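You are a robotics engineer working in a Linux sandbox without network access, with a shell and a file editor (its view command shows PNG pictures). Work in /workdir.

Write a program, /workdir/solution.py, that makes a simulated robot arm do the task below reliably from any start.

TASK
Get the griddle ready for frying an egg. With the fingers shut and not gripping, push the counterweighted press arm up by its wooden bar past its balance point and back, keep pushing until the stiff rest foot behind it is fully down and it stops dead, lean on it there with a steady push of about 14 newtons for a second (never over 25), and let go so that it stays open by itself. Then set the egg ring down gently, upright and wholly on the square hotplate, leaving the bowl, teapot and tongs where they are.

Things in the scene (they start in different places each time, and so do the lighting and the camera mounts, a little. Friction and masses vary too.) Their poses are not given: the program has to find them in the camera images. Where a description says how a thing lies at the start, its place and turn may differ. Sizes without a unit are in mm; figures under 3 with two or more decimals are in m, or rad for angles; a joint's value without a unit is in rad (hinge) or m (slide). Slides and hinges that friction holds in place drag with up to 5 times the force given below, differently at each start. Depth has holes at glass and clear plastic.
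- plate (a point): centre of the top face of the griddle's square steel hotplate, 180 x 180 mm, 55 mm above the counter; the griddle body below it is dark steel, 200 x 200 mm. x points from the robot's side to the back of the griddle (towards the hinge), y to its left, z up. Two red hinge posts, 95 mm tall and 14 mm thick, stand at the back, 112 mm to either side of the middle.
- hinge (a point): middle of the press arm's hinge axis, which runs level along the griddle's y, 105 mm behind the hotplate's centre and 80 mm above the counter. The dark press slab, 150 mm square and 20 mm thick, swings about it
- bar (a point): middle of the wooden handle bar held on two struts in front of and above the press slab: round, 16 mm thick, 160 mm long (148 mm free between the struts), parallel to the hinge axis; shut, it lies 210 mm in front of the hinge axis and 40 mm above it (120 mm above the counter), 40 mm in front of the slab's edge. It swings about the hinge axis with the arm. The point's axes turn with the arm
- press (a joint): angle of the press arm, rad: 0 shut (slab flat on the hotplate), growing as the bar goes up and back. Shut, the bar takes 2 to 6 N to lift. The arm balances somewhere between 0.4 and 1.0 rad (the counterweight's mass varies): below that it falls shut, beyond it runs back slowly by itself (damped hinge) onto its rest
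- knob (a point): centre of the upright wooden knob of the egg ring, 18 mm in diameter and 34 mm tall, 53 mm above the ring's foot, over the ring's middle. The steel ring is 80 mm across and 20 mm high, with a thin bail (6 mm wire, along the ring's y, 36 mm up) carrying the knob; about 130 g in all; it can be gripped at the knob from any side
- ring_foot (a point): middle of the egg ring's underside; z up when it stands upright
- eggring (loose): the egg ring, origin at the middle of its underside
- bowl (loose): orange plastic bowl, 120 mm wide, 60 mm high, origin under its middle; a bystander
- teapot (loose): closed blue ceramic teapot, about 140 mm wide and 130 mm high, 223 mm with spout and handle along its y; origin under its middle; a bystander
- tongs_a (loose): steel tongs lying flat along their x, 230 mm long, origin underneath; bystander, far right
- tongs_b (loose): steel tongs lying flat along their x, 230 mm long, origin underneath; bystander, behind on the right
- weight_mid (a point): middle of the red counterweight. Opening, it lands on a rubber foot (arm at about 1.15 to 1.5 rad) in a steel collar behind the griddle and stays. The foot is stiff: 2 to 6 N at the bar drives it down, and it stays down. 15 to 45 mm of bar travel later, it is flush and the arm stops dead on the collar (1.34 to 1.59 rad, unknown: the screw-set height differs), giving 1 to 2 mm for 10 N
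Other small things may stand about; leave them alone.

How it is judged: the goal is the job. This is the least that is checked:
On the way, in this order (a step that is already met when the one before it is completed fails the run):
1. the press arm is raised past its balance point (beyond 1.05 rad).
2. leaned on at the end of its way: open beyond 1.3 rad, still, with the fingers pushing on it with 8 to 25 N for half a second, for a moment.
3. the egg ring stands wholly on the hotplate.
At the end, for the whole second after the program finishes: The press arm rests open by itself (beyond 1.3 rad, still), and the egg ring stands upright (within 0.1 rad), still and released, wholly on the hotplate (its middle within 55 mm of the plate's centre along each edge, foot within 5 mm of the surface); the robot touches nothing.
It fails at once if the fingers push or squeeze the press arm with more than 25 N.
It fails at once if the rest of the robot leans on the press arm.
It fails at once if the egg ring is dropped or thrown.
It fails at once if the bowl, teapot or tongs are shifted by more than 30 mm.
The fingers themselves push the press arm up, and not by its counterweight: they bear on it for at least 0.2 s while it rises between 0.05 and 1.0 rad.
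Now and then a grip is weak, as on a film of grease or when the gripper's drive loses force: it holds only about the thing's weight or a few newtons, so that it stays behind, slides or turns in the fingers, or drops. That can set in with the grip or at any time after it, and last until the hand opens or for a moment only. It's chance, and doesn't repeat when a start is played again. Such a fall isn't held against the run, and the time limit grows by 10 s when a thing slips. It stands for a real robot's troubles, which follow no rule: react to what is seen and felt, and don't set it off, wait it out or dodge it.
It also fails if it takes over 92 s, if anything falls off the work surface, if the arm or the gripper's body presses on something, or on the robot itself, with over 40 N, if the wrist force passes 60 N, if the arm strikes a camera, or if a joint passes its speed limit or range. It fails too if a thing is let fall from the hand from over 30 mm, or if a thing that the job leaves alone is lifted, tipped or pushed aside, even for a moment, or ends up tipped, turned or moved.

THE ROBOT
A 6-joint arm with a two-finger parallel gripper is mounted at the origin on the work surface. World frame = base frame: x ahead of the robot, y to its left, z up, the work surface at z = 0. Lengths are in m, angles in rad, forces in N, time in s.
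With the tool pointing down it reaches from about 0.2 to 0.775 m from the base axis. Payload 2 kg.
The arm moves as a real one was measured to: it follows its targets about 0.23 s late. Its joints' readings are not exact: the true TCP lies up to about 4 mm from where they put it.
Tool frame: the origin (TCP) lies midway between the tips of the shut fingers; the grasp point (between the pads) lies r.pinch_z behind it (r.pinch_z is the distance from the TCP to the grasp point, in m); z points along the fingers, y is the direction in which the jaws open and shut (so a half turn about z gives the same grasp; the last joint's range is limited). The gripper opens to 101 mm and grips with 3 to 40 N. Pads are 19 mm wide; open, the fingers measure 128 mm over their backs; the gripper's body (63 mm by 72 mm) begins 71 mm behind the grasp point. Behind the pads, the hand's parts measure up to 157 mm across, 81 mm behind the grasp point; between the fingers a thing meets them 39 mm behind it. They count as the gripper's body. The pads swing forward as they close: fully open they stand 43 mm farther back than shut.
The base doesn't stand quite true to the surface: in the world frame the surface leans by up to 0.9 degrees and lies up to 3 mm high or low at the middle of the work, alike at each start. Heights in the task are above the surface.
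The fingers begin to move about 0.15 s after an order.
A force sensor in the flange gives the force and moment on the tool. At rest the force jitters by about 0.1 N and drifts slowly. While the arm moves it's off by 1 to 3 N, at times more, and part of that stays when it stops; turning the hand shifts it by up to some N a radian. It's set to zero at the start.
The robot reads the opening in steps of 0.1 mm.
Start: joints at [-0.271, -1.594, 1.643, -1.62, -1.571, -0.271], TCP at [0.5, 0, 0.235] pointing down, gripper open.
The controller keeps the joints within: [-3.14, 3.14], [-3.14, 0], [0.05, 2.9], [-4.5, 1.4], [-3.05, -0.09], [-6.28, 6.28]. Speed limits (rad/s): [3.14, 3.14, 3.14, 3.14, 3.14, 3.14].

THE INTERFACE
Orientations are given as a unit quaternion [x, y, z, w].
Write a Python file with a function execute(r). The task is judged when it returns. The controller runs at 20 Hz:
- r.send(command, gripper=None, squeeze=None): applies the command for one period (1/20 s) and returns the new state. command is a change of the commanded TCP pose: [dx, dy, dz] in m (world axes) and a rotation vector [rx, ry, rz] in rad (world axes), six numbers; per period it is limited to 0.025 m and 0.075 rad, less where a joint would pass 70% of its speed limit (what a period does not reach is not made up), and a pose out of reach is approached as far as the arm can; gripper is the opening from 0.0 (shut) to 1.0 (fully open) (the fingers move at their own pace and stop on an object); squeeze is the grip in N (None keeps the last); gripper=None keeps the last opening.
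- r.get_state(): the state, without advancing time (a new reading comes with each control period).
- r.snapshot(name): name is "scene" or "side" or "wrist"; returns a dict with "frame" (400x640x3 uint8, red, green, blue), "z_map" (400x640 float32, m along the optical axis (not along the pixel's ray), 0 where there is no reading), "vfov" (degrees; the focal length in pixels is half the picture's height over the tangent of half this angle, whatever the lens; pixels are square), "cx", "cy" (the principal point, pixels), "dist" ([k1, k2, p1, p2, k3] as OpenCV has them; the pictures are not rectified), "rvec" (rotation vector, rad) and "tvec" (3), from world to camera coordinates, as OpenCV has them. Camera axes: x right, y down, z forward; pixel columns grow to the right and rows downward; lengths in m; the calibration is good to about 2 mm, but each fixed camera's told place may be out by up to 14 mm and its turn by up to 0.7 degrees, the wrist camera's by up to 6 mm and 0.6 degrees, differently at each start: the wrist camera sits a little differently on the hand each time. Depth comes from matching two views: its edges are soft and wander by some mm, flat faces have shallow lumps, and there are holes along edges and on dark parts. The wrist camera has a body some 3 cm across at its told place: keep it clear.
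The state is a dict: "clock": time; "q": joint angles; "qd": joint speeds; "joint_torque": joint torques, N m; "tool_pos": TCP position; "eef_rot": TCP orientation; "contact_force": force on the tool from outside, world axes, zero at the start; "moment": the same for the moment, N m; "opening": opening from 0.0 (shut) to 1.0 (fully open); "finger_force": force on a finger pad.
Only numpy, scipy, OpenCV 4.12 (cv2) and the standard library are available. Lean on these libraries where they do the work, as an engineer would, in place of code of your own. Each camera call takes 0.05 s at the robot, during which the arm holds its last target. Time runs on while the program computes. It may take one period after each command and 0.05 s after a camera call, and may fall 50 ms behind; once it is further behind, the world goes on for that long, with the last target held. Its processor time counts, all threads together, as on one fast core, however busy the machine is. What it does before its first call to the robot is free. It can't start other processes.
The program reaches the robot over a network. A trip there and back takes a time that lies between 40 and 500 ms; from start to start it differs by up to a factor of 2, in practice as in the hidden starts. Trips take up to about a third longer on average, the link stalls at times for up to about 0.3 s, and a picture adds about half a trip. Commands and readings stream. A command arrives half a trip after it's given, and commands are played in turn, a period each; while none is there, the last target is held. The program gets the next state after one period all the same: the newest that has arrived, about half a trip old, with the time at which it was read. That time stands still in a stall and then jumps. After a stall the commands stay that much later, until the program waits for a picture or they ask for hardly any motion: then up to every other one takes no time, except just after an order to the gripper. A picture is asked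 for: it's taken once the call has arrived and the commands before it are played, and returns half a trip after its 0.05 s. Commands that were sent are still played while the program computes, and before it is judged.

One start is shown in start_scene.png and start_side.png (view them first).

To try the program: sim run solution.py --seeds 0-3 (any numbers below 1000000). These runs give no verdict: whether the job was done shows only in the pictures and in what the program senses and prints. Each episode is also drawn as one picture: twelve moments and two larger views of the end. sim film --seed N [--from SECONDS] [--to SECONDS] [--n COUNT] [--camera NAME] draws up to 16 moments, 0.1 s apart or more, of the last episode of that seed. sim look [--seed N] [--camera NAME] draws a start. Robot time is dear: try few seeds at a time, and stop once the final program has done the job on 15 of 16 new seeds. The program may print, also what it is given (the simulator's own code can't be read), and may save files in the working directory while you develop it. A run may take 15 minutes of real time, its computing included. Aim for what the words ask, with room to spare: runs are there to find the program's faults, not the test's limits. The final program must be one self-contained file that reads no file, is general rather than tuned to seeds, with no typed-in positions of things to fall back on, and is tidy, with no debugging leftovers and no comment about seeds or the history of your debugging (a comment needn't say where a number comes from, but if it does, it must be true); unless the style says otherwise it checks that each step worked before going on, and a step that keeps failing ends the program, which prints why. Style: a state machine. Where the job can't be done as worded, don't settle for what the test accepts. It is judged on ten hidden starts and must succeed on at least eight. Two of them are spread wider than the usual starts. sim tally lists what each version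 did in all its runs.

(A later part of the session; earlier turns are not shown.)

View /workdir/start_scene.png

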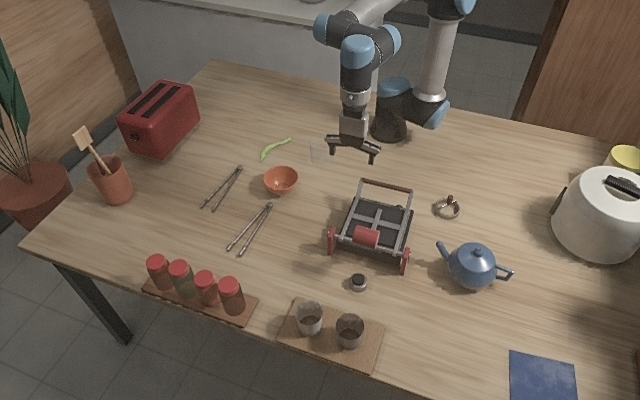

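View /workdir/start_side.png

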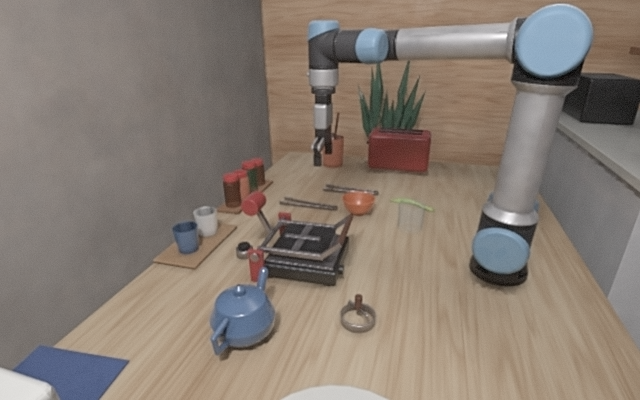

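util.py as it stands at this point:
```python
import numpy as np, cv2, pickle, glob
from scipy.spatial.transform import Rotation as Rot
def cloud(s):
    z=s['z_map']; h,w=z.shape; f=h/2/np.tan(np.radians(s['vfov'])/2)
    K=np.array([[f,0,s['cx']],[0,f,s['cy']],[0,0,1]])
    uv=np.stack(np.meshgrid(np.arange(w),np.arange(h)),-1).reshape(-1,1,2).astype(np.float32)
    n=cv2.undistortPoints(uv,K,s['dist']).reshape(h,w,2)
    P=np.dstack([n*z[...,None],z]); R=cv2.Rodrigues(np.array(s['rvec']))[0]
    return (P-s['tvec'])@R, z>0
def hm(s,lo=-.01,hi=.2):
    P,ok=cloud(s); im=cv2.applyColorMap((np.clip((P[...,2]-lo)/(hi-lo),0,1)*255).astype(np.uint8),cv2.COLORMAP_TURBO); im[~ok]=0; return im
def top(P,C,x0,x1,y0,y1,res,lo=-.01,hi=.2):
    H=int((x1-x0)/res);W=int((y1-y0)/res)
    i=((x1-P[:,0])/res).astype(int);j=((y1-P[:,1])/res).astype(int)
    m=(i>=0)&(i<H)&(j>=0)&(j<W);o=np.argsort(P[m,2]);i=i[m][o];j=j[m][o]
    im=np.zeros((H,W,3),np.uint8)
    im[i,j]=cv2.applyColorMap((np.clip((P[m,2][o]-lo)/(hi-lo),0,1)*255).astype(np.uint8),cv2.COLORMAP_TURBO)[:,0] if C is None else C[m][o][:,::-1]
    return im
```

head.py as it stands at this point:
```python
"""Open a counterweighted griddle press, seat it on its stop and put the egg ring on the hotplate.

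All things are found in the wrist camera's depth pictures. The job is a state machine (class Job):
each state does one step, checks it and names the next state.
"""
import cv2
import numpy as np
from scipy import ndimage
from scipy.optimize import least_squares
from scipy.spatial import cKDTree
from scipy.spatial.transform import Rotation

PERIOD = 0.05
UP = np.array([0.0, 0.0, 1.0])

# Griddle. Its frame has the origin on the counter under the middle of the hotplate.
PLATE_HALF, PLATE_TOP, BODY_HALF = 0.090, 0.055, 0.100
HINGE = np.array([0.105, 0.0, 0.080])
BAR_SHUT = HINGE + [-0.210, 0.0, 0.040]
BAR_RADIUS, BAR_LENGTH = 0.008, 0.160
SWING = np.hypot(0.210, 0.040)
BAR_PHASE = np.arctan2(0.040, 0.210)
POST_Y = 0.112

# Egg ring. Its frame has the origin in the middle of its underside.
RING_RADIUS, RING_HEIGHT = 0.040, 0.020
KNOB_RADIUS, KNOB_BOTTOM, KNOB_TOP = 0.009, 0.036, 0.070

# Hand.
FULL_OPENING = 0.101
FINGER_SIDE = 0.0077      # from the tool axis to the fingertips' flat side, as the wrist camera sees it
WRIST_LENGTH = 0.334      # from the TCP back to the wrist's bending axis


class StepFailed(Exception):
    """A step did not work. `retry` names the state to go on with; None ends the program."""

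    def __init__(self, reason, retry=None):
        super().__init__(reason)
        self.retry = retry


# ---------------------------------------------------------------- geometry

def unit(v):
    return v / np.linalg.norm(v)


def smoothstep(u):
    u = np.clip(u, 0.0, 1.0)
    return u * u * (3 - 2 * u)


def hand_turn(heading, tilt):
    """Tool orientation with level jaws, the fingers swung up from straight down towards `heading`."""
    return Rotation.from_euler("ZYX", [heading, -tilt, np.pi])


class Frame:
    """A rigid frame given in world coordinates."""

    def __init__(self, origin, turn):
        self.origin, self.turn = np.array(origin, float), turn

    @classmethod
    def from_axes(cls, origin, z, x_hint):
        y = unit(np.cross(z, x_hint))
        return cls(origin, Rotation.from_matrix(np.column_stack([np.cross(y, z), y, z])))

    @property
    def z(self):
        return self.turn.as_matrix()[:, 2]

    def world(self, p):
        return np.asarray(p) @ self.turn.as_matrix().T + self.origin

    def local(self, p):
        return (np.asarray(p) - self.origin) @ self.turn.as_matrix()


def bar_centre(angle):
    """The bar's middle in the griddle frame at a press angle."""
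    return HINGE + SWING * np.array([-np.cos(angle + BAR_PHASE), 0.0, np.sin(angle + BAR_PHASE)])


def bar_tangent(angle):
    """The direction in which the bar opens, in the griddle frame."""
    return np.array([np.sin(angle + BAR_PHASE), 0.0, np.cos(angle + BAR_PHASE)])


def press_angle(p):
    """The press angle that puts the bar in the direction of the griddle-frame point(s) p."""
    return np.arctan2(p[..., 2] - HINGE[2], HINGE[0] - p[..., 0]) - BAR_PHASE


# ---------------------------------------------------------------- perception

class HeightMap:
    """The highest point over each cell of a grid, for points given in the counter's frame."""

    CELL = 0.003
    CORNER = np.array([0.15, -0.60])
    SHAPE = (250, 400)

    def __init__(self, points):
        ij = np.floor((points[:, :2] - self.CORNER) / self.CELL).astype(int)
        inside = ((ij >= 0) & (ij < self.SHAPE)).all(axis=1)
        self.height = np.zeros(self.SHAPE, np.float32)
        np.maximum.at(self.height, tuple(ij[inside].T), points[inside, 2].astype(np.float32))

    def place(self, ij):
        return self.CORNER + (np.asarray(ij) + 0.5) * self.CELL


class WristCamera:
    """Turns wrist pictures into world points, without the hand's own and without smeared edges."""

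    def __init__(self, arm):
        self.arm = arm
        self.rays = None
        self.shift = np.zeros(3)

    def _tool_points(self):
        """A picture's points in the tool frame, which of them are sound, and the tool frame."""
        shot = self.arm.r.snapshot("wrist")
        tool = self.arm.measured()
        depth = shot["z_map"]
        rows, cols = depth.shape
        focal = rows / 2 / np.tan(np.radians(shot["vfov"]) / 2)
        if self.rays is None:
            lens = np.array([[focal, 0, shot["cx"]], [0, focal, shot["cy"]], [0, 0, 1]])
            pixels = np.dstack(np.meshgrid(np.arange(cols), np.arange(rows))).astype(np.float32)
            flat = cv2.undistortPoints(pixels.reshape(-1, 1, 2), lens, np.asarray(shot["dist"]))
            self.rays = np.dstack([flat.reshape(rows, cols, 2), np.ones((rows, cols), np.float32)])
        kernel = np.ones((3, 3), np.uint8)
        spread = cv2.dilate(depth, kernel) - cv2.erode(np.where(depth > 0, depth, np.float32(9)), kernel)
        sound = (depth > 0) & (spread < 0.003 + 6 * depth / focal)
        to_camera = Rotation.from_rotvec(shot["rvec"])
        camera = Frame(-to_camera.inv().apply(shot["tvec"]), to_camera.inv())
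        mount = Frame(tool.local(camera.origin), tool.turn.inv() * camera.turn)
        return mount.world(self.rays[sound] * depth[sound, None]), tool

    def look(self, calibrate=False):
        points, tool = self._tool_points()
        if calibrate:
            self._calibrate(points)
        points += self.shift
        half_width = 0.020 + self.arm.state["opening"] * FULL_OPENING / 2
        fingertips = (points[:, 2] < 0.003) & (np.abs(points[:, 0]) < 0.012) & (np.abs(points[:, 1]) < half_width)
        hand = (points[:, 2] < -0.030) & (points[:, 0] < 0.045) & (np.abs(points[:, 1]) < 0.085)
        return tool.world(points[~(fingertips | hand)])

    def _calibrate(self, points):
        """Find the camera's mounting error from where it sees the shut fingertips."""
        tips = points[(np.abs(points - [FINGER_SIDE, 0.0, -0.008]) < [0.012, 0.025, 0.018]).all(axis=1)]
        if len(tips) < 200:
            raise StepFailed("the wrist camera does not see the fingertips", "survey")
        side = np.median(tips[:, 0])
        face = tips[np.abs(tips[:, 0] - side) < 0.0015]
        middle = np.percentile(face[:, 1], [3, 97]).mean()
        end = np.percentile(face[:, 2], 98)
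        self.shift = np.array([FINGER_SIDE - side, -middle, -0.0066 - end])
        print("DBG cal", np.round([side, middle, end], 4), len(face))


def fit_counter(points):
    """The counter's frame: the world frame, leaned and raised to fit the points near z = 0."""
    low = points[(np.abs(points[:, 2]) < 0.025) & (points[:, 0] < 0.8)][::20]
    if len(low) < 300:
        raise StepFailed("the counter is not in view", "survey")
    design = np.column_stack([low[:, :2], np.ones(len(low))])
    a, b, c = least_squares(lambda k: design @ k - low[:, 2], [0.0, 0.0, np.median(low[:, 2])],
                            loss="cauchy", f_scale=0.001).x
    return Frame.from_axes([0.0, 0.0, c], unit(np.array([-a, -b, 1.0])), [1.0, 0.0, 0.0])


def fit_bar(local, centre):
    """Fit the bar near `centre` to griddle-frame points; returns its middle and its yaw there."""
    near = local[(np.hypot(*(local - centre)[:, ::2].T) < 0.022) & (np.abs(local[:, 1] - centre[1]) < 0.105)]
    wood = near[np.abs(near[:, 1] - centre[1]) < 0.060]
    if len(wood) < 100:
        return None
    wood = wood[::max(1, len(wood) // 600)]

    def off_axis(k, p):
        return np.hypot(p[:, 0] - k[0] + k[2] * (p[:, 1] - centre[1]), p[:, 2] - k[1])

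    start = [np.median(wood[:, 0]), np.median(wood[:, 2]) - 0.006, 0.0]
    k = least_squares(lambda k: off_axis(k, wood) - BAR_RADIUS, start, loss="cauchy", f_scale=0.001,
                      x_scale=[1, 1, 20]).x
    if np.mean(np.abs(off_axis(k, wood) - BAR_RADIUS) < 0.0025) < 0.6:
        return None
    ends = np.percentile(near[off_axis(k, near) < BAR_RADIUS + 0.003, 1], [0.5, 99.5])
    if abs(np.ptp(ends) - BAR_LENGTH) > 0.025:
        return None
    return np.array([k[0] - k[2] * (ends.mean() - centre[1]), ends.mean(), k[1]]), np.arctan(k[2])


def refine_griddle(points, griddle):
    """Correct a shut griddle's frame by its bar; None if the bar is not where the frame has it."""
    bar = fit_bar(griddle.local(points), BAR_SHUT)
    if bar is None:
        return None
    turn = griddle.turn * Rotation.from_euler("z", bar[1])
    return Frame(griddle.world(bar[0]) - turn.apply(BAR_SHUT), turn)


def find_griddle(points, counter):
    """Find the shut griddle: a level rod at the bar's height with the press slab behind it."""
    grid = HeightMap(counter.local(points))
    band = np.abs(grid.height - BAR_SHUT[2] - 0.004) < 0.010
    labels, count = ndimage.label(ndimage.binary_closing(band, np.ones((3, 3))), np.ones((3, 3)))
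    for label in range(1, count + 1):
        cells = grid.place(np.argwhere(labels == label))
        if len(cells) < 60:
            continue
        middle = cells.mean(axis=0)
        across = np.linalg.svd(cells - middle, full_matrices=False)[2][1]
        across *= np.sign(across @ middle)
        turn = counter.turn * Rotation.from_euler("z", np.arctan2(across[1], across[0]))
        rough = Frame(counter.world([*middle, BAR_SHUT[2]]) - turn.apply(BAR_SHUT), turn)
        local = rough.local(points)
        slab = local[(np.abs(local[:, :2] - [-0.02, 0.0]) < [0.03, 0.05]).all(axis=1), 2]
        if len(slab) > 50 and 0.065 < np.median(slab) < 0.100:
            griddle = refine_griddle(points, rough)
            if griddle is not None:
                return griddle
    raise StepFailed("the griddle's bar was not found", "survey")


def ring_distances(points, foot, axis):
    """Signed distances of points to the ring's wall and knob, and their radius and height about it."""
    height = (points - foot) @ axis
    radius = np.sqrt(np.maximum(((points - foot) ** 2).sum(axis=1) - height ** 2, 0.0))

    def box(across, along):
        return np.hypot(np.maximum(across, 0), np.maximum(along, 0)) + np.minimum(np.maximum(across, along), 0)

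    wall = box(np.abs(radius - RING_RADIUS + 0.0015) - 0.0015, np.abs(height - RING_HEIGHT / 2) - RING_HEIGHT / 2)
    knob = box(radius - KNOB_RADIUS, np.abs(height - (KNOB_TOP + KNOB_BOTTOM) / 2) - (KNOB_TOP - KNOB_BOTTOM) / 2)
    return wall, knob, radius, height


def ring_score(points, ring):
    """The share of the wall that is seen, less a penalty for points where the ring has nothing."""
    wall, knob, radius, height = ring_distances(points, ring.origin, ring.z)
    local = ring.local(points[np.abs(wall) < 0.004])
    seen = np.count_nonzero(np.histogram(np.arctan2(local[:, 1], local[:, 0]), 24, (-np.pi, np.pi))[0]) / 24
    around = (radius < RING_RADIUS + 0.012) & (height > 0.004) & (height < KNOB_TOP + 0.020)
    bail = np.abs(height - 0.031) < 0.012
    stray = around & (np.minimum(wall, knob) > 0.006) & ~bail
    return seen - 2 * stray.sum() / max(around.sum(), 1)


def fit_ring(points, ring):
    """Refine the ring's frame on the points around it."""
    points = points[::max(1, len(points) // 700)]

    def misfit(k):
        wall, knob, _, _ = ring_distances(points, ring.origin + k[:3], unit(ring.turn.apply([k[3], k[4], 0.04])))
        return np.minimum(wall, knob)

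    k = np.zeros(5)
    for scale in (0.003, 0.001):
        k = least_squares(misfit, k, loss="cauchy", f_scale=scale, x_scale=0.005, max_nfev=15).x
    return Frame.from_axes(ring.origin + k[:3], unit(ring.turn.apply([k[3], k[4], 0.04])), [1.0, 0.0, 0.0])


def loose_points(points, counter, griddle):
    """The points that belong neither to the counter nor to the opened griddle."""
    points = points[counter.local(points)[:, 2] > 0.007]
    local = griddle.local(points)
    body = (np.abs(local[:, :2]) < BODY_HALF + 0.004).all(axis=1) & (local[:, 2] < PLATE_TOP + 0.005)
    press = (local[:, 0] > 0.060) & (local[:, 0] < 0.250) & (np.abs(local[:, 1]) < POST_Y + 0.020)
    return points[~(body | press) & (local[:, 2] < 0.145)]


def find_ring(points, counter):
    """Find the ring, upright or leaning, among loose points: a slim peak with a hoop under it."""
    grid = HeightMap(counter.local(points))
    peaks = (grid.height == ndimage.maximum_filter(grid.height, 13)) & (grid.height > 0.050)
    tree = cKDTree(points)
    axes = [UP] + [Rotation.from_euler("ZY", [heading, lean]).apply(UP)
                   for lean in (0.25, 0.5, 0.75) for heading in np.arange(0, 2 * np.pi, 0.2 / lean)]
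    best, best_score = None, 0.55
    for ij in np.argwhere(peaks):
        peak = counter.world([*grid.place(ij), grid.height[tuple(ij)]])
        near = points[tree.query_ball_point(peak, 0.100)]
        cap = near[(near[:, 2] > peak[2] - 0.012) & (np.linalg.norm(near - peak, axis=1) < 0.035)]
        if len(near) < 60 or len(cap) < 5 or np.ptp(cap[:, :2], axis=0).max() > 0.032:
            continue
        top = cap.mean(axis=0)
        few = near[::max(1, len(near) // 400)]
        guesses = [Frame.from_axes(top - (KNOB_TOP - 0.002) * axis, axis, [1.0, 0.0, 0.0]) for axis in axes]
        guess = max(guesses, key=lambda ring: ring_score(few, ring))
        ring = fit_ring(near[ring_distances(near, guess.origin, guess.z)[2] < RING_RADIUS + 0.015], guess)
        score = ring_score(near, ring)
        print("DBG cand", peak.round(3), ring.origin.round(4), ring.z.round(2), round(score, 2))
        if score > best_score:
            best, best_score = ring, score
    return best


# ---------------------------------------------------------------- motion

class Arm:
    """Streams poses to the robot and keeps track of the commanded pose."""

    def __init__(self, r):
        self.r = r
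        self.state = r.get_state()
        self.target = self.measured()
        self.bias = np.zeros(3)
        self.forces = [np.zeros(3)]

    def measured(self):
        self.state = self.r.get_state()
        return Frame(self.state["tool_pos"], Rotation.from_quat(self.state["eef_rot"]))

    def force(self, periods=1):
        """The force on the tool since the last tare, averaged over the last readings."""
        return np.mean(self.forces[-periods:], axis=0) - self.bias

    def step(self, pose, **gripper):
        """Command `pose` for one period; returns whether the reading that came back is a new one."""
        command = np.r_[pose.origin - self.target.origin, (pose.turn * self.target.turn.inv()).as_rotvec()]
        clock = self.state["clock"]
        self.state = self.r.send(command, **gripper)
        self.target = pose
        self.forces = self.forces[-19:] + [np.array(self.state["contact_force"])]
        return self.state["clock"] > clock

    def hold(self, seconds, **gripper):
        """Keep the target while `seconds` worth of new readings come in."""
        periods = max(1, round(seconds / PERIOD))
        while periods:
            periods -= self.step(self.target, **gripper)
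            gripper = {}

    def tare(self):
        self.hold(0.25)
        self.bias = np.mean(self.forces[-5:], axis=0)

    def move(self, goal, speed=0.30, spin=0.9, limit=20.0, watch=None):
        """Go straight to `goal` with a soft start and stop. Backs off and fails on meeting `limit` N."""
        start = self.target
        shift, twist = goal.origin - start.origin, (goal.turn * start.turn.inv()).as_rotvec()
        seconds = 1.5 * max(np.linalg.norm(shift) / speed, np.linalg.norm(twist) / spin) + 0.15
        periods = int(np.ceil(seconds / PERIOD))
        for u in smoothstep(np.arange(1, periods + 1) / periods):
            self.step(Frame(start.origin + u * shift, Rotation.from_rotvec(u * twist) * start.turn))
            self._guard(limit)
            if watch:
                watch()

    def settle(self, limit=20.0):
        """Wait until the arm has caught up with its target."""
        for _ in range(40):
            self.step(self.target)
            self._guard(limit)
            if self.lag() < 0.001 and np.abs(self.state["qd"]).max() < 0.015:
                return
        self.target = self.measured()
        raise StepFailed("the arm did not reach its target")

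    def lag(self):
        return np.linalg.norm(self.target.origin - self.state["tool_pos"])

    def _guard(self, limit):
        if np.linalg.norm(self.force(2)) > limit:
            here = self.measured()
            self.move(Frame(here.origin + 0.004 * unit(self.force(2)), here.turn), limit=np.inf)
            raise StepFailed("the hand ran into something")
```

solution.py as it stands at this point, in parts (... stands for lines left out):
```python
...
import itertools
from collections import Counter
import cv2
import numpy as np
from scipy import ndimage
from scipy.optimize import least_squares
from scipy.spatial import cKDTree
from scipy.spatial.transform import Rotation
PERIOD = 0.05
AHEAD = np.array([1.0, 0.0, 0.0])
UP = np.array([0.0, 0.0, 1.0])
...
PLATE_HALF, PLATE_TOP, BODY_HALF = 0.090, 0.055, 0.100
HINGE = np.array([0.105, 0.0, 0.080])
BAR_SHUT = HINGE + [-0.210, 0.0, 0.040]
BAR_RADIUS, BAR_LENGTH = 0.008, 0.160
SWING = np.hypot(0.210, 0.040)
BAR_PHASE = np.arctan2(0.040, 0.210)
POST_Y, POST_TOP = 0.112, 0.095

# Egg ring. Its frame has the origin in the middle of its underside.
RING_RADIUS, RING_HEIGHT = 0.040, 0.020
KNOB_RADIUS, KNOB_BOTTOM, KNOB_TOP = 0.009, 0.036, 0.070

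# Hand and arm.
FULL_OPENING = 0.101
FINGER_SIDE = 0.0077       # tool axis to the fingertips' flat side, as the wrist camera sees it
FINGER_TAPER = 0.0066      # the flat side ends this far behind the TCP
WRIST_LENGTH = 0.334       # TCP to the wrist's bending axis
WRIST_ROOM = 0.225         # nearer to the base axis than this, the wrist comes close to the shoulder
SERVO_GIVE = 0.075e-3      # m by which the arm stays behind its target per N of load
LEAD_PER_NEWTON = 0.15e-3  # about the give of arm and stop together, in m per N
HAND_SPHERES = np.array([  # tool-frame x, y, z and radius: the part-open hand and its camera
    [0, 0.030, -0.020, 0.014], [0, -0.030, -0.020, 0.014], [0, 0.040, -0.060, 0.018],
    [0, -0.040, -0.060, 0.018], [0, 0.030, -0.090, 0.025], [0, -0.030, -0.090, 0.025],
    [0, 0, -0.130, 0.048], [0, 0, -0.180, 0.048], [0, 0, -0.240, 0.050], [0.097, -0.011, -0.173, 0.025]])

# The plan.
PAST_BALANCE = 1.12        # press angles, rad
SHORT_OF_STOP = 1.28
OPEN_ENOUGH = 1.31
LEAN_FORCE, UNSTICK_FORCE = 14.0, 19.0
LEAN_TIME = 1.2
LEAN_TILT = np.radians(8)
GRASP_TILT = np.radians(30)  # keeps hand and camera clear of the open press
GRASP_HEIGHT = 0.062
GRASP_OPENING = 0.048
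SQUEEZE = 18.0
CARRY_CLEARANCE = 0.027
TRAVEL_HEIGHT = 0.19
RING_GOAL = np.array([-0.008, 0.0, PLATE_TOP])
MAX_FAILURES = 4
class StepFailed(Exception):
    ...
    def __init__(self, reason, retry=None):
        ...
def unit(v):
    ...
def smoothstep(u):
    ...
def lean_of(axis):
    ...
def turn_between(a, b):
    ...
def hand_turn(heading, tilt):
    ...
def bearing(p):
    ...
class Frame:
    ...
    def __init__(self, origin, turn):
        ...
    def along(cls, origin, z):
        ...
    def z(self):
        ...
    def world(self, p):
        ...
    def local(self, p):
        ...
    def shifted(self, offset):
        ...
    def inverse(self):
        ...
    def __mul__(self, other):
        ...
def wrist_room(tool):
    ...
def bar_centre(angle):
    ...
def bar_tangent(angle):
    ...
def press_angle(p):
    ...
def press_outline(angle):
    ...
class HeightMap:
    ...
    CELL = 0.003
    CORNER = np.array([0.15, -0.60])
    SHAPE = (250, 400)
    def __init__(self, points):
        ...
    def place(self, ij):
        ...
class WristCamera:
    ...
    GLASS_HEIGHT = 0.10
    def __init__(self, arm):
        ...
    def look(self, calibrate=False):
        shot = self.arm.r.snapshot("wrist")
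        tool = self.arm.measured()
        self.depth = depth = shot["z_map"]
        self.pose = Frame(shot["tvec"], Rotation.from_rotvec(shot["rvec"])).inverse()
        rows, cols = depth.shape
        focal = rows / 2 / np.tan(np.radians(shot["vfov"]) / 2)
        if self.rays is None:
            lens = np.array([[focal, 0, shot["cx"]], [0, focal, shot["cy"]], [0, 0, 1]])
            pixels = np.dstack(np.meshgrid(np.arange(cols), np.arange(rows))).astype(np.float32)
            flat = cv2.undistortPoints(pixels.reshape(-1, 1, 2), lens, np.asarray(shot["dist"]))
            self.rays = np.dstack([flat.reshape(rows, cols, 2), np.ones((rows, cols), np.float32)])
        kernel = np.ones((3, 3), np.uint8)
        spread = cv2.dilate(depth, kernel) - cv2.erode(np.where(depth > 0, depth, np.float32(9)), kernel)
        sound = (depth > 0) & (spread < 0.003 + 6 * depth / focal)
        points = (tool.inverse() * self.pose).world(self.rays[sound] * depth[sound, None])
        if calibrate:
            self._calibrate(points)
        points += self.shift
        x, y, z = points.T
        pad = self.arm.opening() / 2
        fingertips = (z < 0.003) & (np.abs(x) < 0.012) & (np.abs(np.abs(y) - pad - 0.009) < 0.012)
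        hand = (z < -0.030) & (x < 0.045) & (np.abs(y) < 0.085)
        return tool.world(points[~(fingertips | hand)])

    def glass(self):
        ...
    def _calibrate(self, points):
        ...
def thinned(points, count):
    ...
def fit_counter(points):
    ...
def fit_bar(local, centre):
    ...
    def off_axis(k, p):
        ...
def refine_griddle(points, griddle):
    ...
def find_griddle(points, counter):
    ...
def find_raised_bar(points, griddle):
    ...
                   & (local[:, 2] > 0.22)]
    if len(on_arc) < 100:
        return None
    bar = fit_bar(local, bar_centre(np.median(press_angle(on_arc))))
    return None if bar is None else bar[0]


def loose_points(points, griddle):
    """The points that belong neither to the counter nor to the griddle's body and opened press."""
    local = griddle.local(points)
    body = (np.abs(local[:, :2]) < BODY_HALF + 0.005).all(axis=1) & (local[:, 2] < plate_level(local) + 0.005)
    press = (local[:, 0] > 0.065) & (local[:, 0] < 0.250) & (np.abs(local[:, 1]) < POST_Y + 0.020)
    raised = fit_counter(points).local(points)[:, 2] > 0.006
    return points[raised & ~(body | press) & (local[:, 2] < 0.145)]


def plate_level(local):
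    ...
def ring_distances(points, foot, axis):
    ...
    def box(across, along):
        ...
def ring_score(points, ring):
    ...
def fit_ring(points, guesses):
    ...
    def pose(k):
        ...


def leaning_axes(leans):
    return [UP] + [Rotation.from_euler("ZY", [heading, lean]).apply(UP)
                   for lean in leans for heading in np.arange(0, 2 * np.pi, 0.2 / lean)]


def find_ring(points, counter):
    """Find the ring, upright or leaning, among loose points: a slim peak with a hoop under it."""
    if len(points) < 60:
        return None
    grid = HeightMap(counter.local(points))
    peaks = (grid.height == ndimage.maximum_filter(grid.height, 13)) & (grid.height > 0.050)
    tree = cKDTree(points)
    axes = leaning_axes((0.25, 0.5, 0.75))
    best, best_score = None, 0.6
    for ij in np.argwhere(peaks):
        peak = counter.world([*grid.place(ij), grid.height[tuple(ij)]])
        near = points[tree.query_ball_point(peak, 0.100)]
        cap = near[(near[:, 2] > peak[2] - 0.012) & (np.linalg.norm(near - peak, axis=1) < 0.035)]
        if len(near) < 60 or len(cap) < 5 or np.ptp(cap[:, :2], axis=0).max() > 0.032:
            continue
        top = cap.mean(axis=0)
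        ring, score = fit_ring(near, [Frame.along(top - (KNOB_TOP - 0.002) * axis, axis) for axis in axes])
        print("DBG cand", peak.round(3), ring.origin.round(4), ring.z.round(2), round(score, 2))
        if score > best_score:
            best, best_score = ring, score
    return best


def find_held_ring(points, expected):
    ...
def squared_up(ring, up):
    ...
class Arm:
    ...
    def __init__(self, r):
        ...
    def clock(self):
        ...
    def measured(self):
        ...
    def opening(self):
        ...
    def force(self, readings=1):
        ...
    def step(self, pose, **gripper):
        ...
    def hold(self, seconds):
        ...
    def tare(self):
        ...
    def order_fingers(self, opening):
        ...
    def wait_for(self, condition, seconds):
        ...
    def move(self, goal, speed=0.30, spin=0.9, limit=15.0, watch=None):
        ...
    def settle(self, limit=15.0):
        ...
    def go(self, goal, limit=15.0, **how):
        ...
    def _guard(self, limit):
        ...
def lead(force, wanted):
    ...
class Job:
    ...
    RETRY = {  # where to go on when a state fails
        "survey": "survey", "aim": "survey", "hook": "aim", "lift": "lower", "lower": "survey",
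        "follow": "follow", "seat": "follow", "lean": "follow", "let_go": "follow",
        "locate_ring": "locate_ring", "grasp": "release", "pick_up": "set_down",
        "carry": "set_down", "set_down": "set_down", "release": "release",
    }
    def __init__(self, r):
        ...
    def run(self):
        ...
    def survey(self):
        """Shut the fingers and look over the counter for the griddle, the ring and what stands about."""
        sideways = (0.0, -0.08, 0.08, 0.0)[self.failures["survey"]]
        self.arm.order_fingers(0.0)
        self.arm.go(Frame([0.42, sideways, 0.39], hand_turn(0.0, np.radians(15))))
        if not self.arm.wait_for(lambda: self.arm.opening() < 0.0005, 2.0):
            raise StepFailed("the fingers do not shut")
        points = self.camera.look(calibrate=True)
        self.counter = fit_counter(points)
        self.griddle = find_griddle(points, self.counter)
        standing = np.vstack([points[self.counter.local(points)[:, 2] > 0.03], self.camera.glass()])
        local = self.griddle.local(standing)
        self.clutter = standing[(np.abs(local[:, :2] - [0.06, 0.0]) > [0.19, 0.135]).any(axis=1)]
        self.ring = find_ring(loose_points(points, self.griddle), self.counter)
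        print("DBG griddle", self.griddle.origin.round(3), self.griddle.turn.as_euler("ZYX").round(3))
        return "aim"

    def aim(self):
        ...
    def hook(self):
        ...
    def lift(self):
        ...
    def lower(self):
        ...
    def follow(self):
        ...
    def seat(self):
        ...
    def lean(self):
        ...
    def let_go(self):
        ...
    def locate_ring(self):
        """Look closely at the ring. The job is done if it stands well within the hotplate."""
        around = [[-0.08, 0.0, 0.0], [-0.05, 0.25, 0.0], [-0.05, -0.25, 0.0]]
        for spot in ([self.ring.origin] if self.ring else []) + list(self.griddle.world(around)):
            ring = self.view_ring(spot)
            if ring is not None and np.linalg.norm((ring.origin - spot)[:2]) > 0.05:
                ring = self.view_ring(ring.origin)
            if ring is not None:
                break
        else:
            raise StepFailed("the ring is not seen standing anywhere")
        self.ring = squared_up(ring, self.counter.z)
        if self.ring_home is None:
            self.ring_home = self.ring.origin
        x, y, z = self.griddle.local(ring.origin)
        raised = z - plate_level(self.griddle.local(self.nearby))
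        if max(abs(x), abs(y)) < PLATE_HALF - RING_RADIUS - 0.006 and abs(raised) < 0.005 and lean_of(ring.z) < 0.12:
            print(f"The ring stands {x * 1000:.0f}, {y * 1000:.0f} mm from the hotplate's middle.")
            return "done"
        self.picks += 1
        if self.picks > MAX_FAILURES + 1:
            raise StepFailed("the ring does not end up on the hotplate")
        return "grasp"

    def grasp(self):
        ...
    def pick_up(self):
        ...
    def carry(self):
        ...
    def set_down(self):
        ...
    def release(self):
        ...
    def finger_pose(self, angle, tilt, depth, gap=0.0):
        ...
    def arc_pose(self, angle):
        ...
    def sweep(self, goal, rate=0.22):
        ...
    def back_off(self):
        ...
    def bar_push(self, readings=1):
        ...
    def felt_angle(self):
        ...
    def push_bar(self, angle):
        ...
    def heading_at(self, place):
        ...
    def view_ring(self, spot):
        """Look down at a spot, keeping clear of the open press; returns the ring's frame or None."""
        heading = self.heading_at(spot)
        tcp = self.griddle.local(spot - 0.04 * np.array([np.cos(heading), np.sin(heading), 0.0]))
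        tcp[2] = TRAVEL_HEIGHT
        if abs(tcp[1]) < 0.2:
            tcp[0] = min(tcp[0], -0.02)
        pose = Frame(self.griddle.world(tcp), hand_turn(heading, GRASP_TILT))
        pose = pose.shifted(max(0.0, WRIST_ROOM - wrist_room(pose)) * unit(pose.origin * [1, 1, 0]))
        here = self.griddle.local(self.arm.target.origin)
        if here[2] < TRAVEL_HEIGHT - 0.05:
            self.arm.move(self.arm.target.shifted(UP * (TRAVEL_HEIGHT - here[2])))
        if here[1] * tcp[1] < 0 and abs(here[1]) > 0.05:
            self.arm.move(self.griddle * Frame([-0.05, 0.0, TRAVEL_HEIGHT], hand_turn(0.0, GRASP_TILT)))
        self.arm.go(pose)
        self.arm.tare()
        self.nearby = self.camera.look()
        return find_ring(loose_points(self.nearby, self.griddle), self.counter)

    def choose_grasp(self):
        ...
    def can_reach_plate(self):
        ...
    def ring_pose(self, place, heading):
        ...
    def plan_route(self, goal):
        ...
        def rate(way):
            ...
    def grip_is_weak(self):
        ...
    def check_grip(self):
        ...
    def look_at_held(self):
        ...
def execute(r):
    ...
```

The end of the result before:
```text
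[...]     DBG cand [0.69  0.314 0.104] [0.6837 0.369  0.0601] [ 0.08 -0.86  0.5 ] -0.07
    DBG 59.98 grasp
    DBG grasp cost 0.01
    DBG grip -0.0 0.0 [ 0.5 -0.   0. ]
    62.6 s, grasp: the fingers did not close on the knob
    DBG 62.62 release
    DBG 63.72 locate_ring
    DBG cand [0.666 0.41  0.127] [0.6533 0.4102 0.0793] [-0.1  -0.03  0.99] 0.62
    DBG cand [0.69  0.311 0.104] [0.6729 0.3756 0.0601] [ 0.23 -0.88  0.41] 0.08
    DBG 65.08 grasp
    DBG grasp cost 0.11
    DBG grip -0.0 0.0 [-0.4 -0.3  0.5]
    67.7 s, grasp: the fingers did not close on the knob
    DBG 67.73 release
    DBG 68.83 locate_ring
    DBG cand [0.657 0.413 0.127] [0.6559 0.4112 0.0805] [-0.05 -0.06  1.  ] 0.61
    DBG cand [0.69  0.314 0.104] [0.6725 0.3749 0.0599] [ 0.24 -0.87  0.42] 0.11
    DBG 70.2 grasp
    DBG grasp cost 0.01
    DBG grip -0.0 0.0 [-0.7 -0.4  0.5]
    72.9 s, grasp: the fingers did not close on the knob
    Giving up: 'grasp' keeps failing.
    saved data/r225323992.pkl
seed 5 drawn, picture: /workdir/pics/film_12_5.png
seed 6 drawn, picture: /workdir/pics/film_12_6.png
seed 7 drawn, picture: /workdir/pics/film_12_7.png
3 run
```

```bash
cd /workdir; python3 - <<'E'
from util import *
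rows=[]
for f in ('r225318047','r225334104','r225323992'):
    log,shots=pickle.load(open('data/%s.pkl'%f,'rb'))
    k=[i for i,s in enumerate(shots) if s[2]['clock']>38.5][:2]; print(f,k)
    rows.append(np.hstack([shots[k[0]][1]['frame'][...,::-1],hm(shots[k[0]][1],-.01,.12),shots[k[1]][1]['frame'][...,::-1]]))
cv2.imwrite('pics/s.png',np.vstack(rows))
E
sim film --seed 6 --from 37 --to 40 --n 12 --camera side
```

View /workdir/pics/s.png

```text
r225318047 [7, 8]
r225334104 [7, 8]
r225323992 [7, 8]
picture: /workdir/pics/part_0_6.png
```

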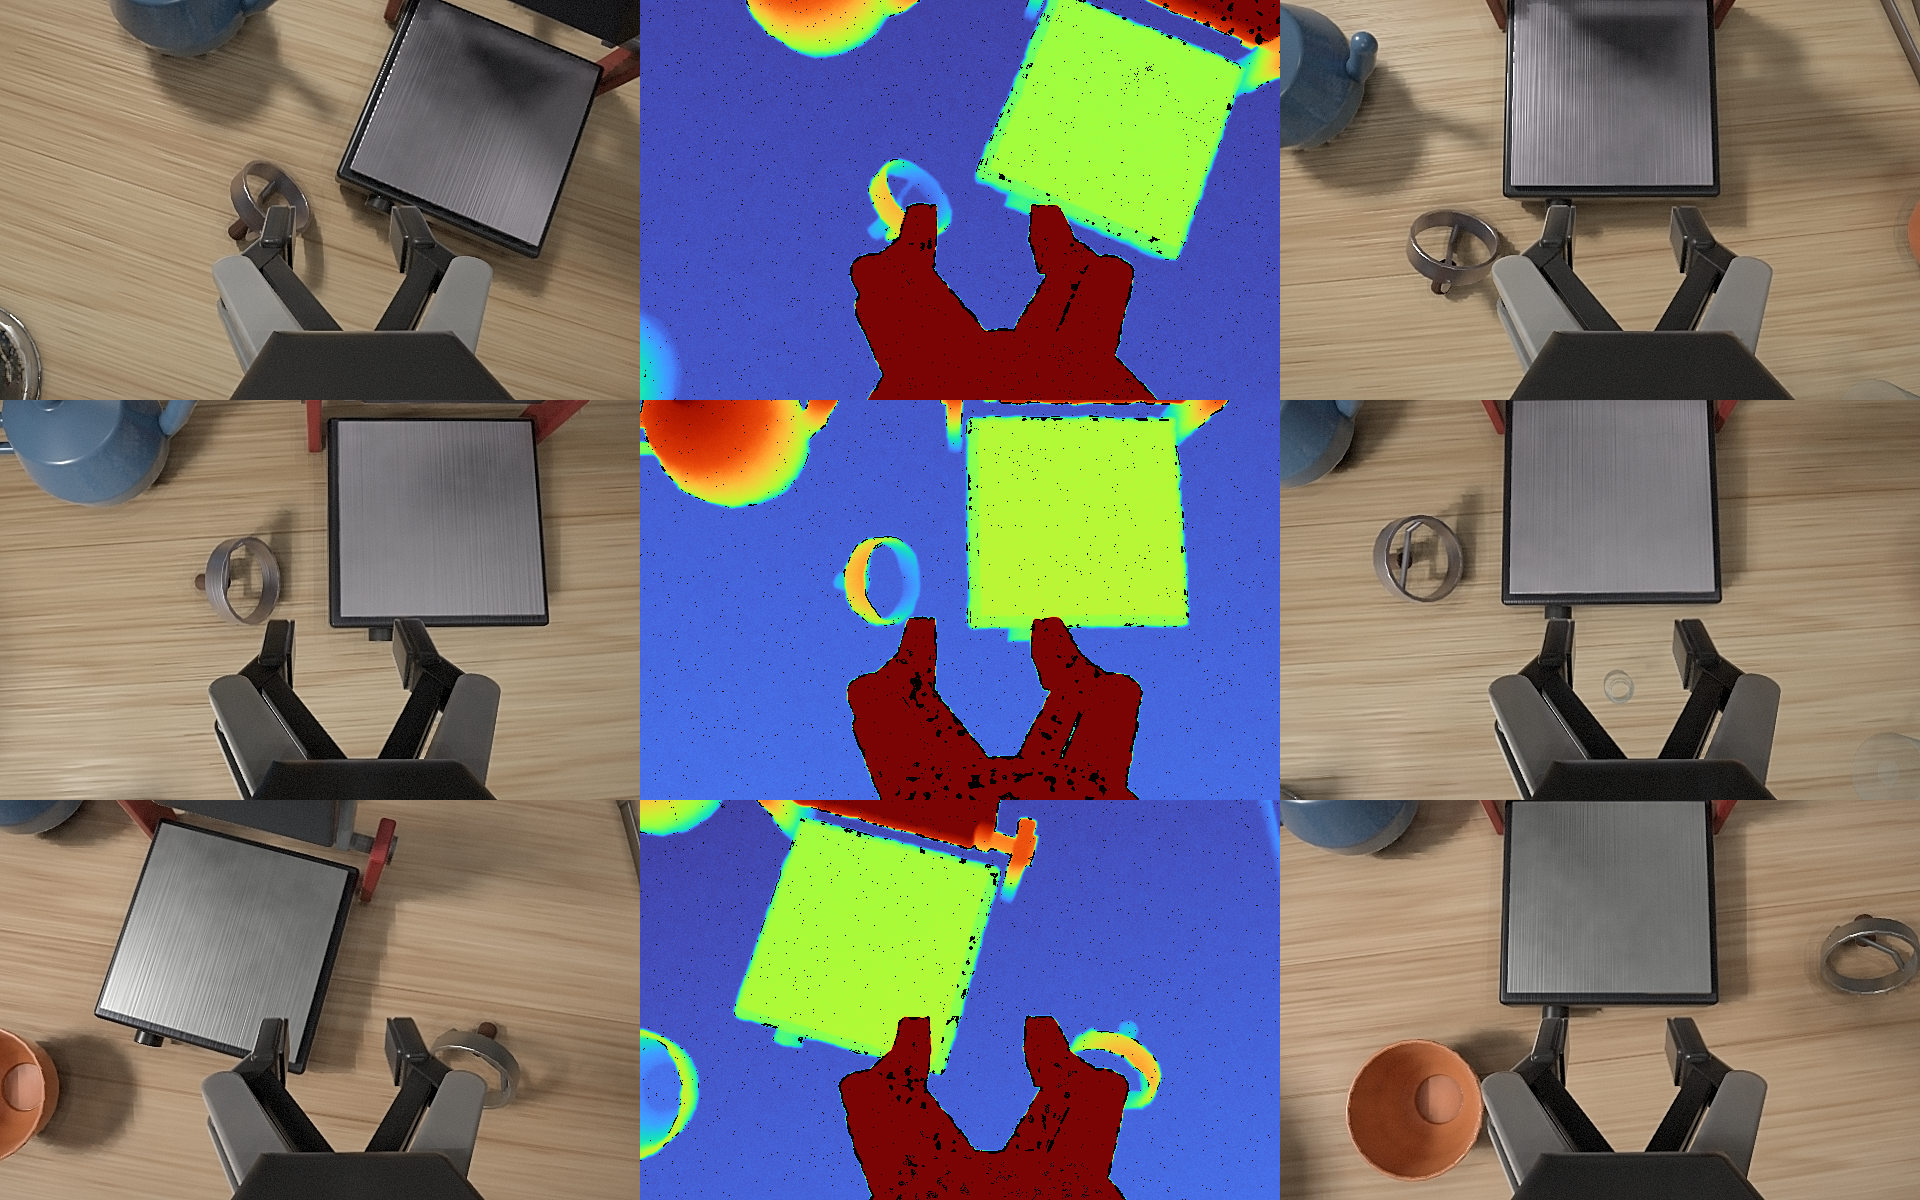

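```bash
cd /workdir; python3 - <<'E'
s=open('/workdir/solution.py').read()
def rep(a,b,n=1):
    global s
    assert s.count(a)==n,(a,s.count(a))
    s=s.replace(a,b)
rep("FINGER_SIDE = 0.0077       # tool axis to the fingertips' flat side, as the wrist camera sees it","FINGER_SIDE = 0.0095       # tool axis to the fingertips' flat side")
rep("FINGER_TAPER = 0.0066      # the flat side ends this far behind the TCP","FINGER_TAPER = 0.0056      # the wrist camera sees that side end this far behind the TCP")
rep("(np.abs(x) < 0.012)","(np.abs(x) < FINGER_SIDE + 0.004)")
rep('''def find_ring(points, counter):
    """Find the ring, upright or leaning, among loose points: a slim peak with a hoop under it."""
''','''def is_supported(ring, griddle):
    """Whether a ring in this pose would have its lowest point on the counter or on the griddle."""
    x, y, z = griddle.local(ring.origin)
    lowest = z - RING_RADIUS * np.sin(lean_of(ring.z))
    return abs(lowest) < 0.012 or (max(abs(x), abs(y)) < BODY_HALF + 0.005 and abs(lowest - PLATE_TOP) < 0.015)


def find_ring(points, griddle):
    """Find the ring, upright or leaning: a slim peak with a hoop under it that rests on something."""
    counter = fit_counter(points)
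    points = loose_points(points, counter, griddle)
''')
rep("if score > best_score:","if score > best_score and is_supported(ring, griddle):")
rep("def loose_points(points, griddle):","def loose_points(points, counter, griddle):")
rep("raised = fit_counter(points).local(points)","raised = counter.local(points)")
rep("find_ring(loose_points(points, self.griddle), self.counter)","find_ring(points, self.griddle)")
rep("find_ring(loose_points(self.nearby, self.griddle), self.counter)","find_ring(self.nearby, self.griddle)")
rep('''        sideways = (0.0, -0.08, 0.08, 0.0)[self.failures["survey"]]
''','''        x, y = SURVEY_PLACES[self.failures["survey"] % len(SURVEY_PLACES)]
''')
rep("Frame([0.42, sideways, 0.39]","Frame([x, y, 0.39]")
rep("# The plan.\n","# The plan.\nSURVEY_PLACES = [(0.42, 0.0), (0.38, -0.10), (0.38, 0.10), (0.48, 0.0)]  # TCP x, y for the overview\n")
rep('''"the ring is not seen standing anywhere"''','''"the ring is not seen with its knob up; it may have toppled"''')
open('/workdir/solution.py','w').write(s)
E
cat > inj.py <<'E'

_cg = Job.check_grip
def _inj(self):
    if not getattr(self,'dropped',False):
        y=self.griddle.local((self.arm.target*self.held).origin)
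        gy=self.griddle.origin[1]
        Y=0.131 if gy>0.12 else 0.085 if gy>0.058 else 0.16
        if abs(y[1])<Y+.012 and y[2]>.07:
            self.dropped=True; self.arm.go(self.arm.target.shifted(self.griddle.turn.apply([0,np.sign(y[1])*Y-y[1],0]))); print('INJECT',y,Y)
            self.arm.step(self.arm.target,gripper=.24); self.arm.hold(.6); self.arm.step(self.arm.target,gripper=0); self.arm.hold(.6)
    _cg(self)
Job.check_grip=_inj
E
cat solution.py inj.py rec.py > dev.py; sim run dev.py --seeds 5-7 | awk '/seed|INJECT/{p=1} /DBG 0.0/{p=0} p'
```

```text
seed 5: ran (55.55 s, 0.56 s of it while the program computed)
  peaks (forces smoothed over 0.04 s; joint_speed as a share of its limit): {'wrist_N': 14.2, 'joint_speed': 0.28}
  printed:
    INJECT [-0.16225656  0.16882431  0.08018703] 0.16
    39.8 s, carry: the ring slipped out of the fingers
    DBG 39.77 release
    DBG 40.87 locate_ring
    DBG cand [0.434 0.2   0.073] [0.4268 0.2006 0.0016] [ 0.02 -0.    1.  ] 1.0
    DBG 42.23 grasp
    DBG grasp cost 0.01
    DBG grip 0.01702170634920635 17.36607939004898 [-0.3 -0.3  2.1]
    DBG 45.14 pick_up
    DBG route 0.082 2
    DBG held [ 0.0003  0.0004 -0.0012] [ 0.007 -0.008  1.   ] 0.75
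    DBG 46.71 carry
    DBG 48.26 set_down
    DBG held [-0.0004  0.0006  0.0001] [ 0.007 -0.002  1.   ] 0.75
    DBG touch 2.7 -0.0001
    DBG 51.67 release
    DBG 52.67 locate_ring
    DBG cand [0.584 0.047 0.127] [0.5846 0.0419 0.055 ] [0.02 0.   1.  ] 0.99
    DBG cand [0.635 0.239 0.106] [0.6421 0.2572 0.0551] [-0.18 -0.23  0.96] -0.04
    The ring stands -8, -0 mm from the hotplate's middle.
    Done after 54.1 s.
    saved data/r225447716.pkl
seed 6: ran (82.56 s, 1.68 s of it while the program computed)
  peaks (forces smoothed over 0.04 s; joint_speed as a share of its limit): {'wrist_N': 14.35, 'joint_speed': 0.26}
  printed:
    INJECT [-0.05720726  0.09507778  0.08103541] 0.085
    39.0 s, carry: the ring slipped out of the fingers
    DBG 38.98 release
    DBG 40.08 locate_ring
    DBG cand [0.621 0.388 0.124] [0.6142 0.378  0.0723] [ 0.11 -0.17  0.98] 0.44
    DBG cand [0.627 0.286 0.102] [0.6462 0.3402 0.0607] [-0.21 -0.88  0.43] -0.14
    DBG cand [0.225 0.437 0.105] [0.2244 0.4397 0.035 ] [ 0.17 -0.05  0.98] 0.31
    DBG cand [0.633 0.287 0.105] [0.6393 0.3333 0.0545] [-0.06 -0.8   0.6 ] -0.32
    49.3 s, locate_ring: the ring is not seen with its knob up; it may have toppled
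    DBG 49.33 locate_ring
    DBG cand [0.624 0.382 0.123] [0.6155 0.378  0.0729] [ 0.11 -0.09  0.99] 0.41
    DBG cand [0.63  0.286 0.102] [0.6294 0.3582 0.0589] [ 0.19 -0.98  0.12] 0.11
    DBG cand [0.614 0.343 0.099] [0.5844 0.3117 0.067 ] [0.42 0.63 0.66] 0.04
    DBG cand [0.225 0.44  0.106] [0.2241 0.4396 0.035 ] [ 0.17 -0.03  0.98] 0.32
    DBG cand [0.636 0.287 0.106] [0.6402 0.34   0.0578] [-0.08 -0.86  0.51] -0.15
    59.9 s, locate_ring: the ring is not seen with its knob up; it may have toppled
    DBG 59.91 locate_ring
    DBG cand [0.624 0.388 0.124] [0.6156 0.3784 0.0731] [ 0.12 -0.12  0.99] 0.44
    DBG cand [0.627 0.286 0.103] [0.6293 0.3579 0.0584] [ 0.18 -0.97  0.14] 0.09
    DBG cand [0.225 0.437 0.105] [0.2247 0.4401 0.0344] [ 0.16 -0.04  0.99] 0.31
    DBG cand [0.636 0.287 0.106] [0.64   0.3409 0.0565] [-0.08 -0.87  0.49] -0.09
    70.6 s, locate_ring: the ring is not seen with its knob up; it may have toppled
    DBG 70.57 locate_ring
    DBG cand [0.621 0.385 0.124] [0.6152 0.3775 0.072 ] [ 0.13 -0.13  0.98] 0.41
    DBG cand [0.627 0.286 0.103] [0.6458 0.3399 0.0602] [-0.21 -0.88  0.43] -0.16
    DBG cand [0.615 0.343 0.099] [0.5845 0.3131 0.0682] [0.54 0.73 0.42] 0.18
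    DBG cand [0.228 0.437 0.105] [0.2244 0.4391 0.0354] [ 0.18 -0.02  0.98] 0.33
    DBG cand [0.636 0.284 0.105] [0.6387 0.3412 0.0567] [-0.05 -0.86  0.5 ] -0.09
    81.1 s, locate_ring: the ring is not seen with its knob up; it may have toppled
    Giving up: 'locate_ring' keeps failing.
    saved data/r225485527.pkl
seed 7: ran (88.51 s, 1.48 s of it while the program computed)
  peaks (forces smoothed over 0.04 s; joint_speed as a share of its limit): {'wrist_N': 14.56, 'joint_speed': 0.36}
  printed:
    INJECT [-0.0148108  -0.1336144   0.08067868] 0.131
    43.9 s, carry: the ring slipped out of the fingers
    DBG 43.88 release
    DBG 45.02 locate_ring
    DBG cand [0.623 0.362 0.066] [0.6653 0.3306 0.0438] [-0.79  0.61  0.09] -0.31
    DBG cand [0.66  0.413 0.127] [0.6472 0.4108 0.0788] [-0.11 -0.02  0.99] 0.76
    DBG cand [0.693 0.317 0.104] [0.6797 0.3739 0.0595] [ 0.15 -0.88  0.45] 0.05
    55.6 s, locate_ring: the ring is not seen with its knob up; it may have toppled
    DBG 55.64 locate_ring
    DBG cand [0.623 0.362 0.066] [0.6644 0.3361 0.0186] [-0.71  0.46  0.53] -0.39
    DBG cand [0.66  0.41  0.128] [0.6465 0.4125 0.0785] [-0.09 -0.01  1.  ] 0.73
    DBG cand [0.69  0.311 0.104] [0.6719 0.3725 0.0598] [ 0.27 -0.85  0.46] 0.13
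    66.2 s, locate_ring: the ring is not seen with its knob up; it may have toppled
    DBG 66.16 locate_ring
    DBG cand [0.623 0.362 0.067] [0.6644 0.3471 0.0105] [-0.71  0.26  0.66] -0.34
    DBG cand [0.657 0.419 0.128] [0.6466 0.4126 0.0786] [-0.06  0.01  1.  ] 0.77
    DBG cand [0.69  0.314 0.105] [0.6658 0.3752 0.0605] [ 0.35 -0.84  0.4 ] 0.14
    76.6 s, locate_ring: the ring is not seen with its knob up; it may have toppled
    DBG 76.6 locate_ring
    DBG cand [0.623 0.362 0.066] [0.6623 0.3452 0.0095] [-0.67  0.31  0.67] -0.37
    DBG cand [0.66  0.41  0.128] [0.6468 0.4131 0.0786] [-0.08  0.    1.  ] 0.77
    DBG cand [0.687 0.314 0.105] [0.6735 0.3717 0.0614] [ 0.25 -0.85  0.45] 0.22
    87.1 s, locate_ring: the ring is not seen with its knob up; it may have toppled
    Giving up: 'locate_ring' keeps failing.
    saved data/r225490137.pkl
seed 5 drawn, picture: /workdir/pics/film_15_5.png
seed 6 drawn, picture: /workdir/pics/film_15_6.png
seed 7 drawn, picture: /workdir/pics/film_15_7.png
3 run
```

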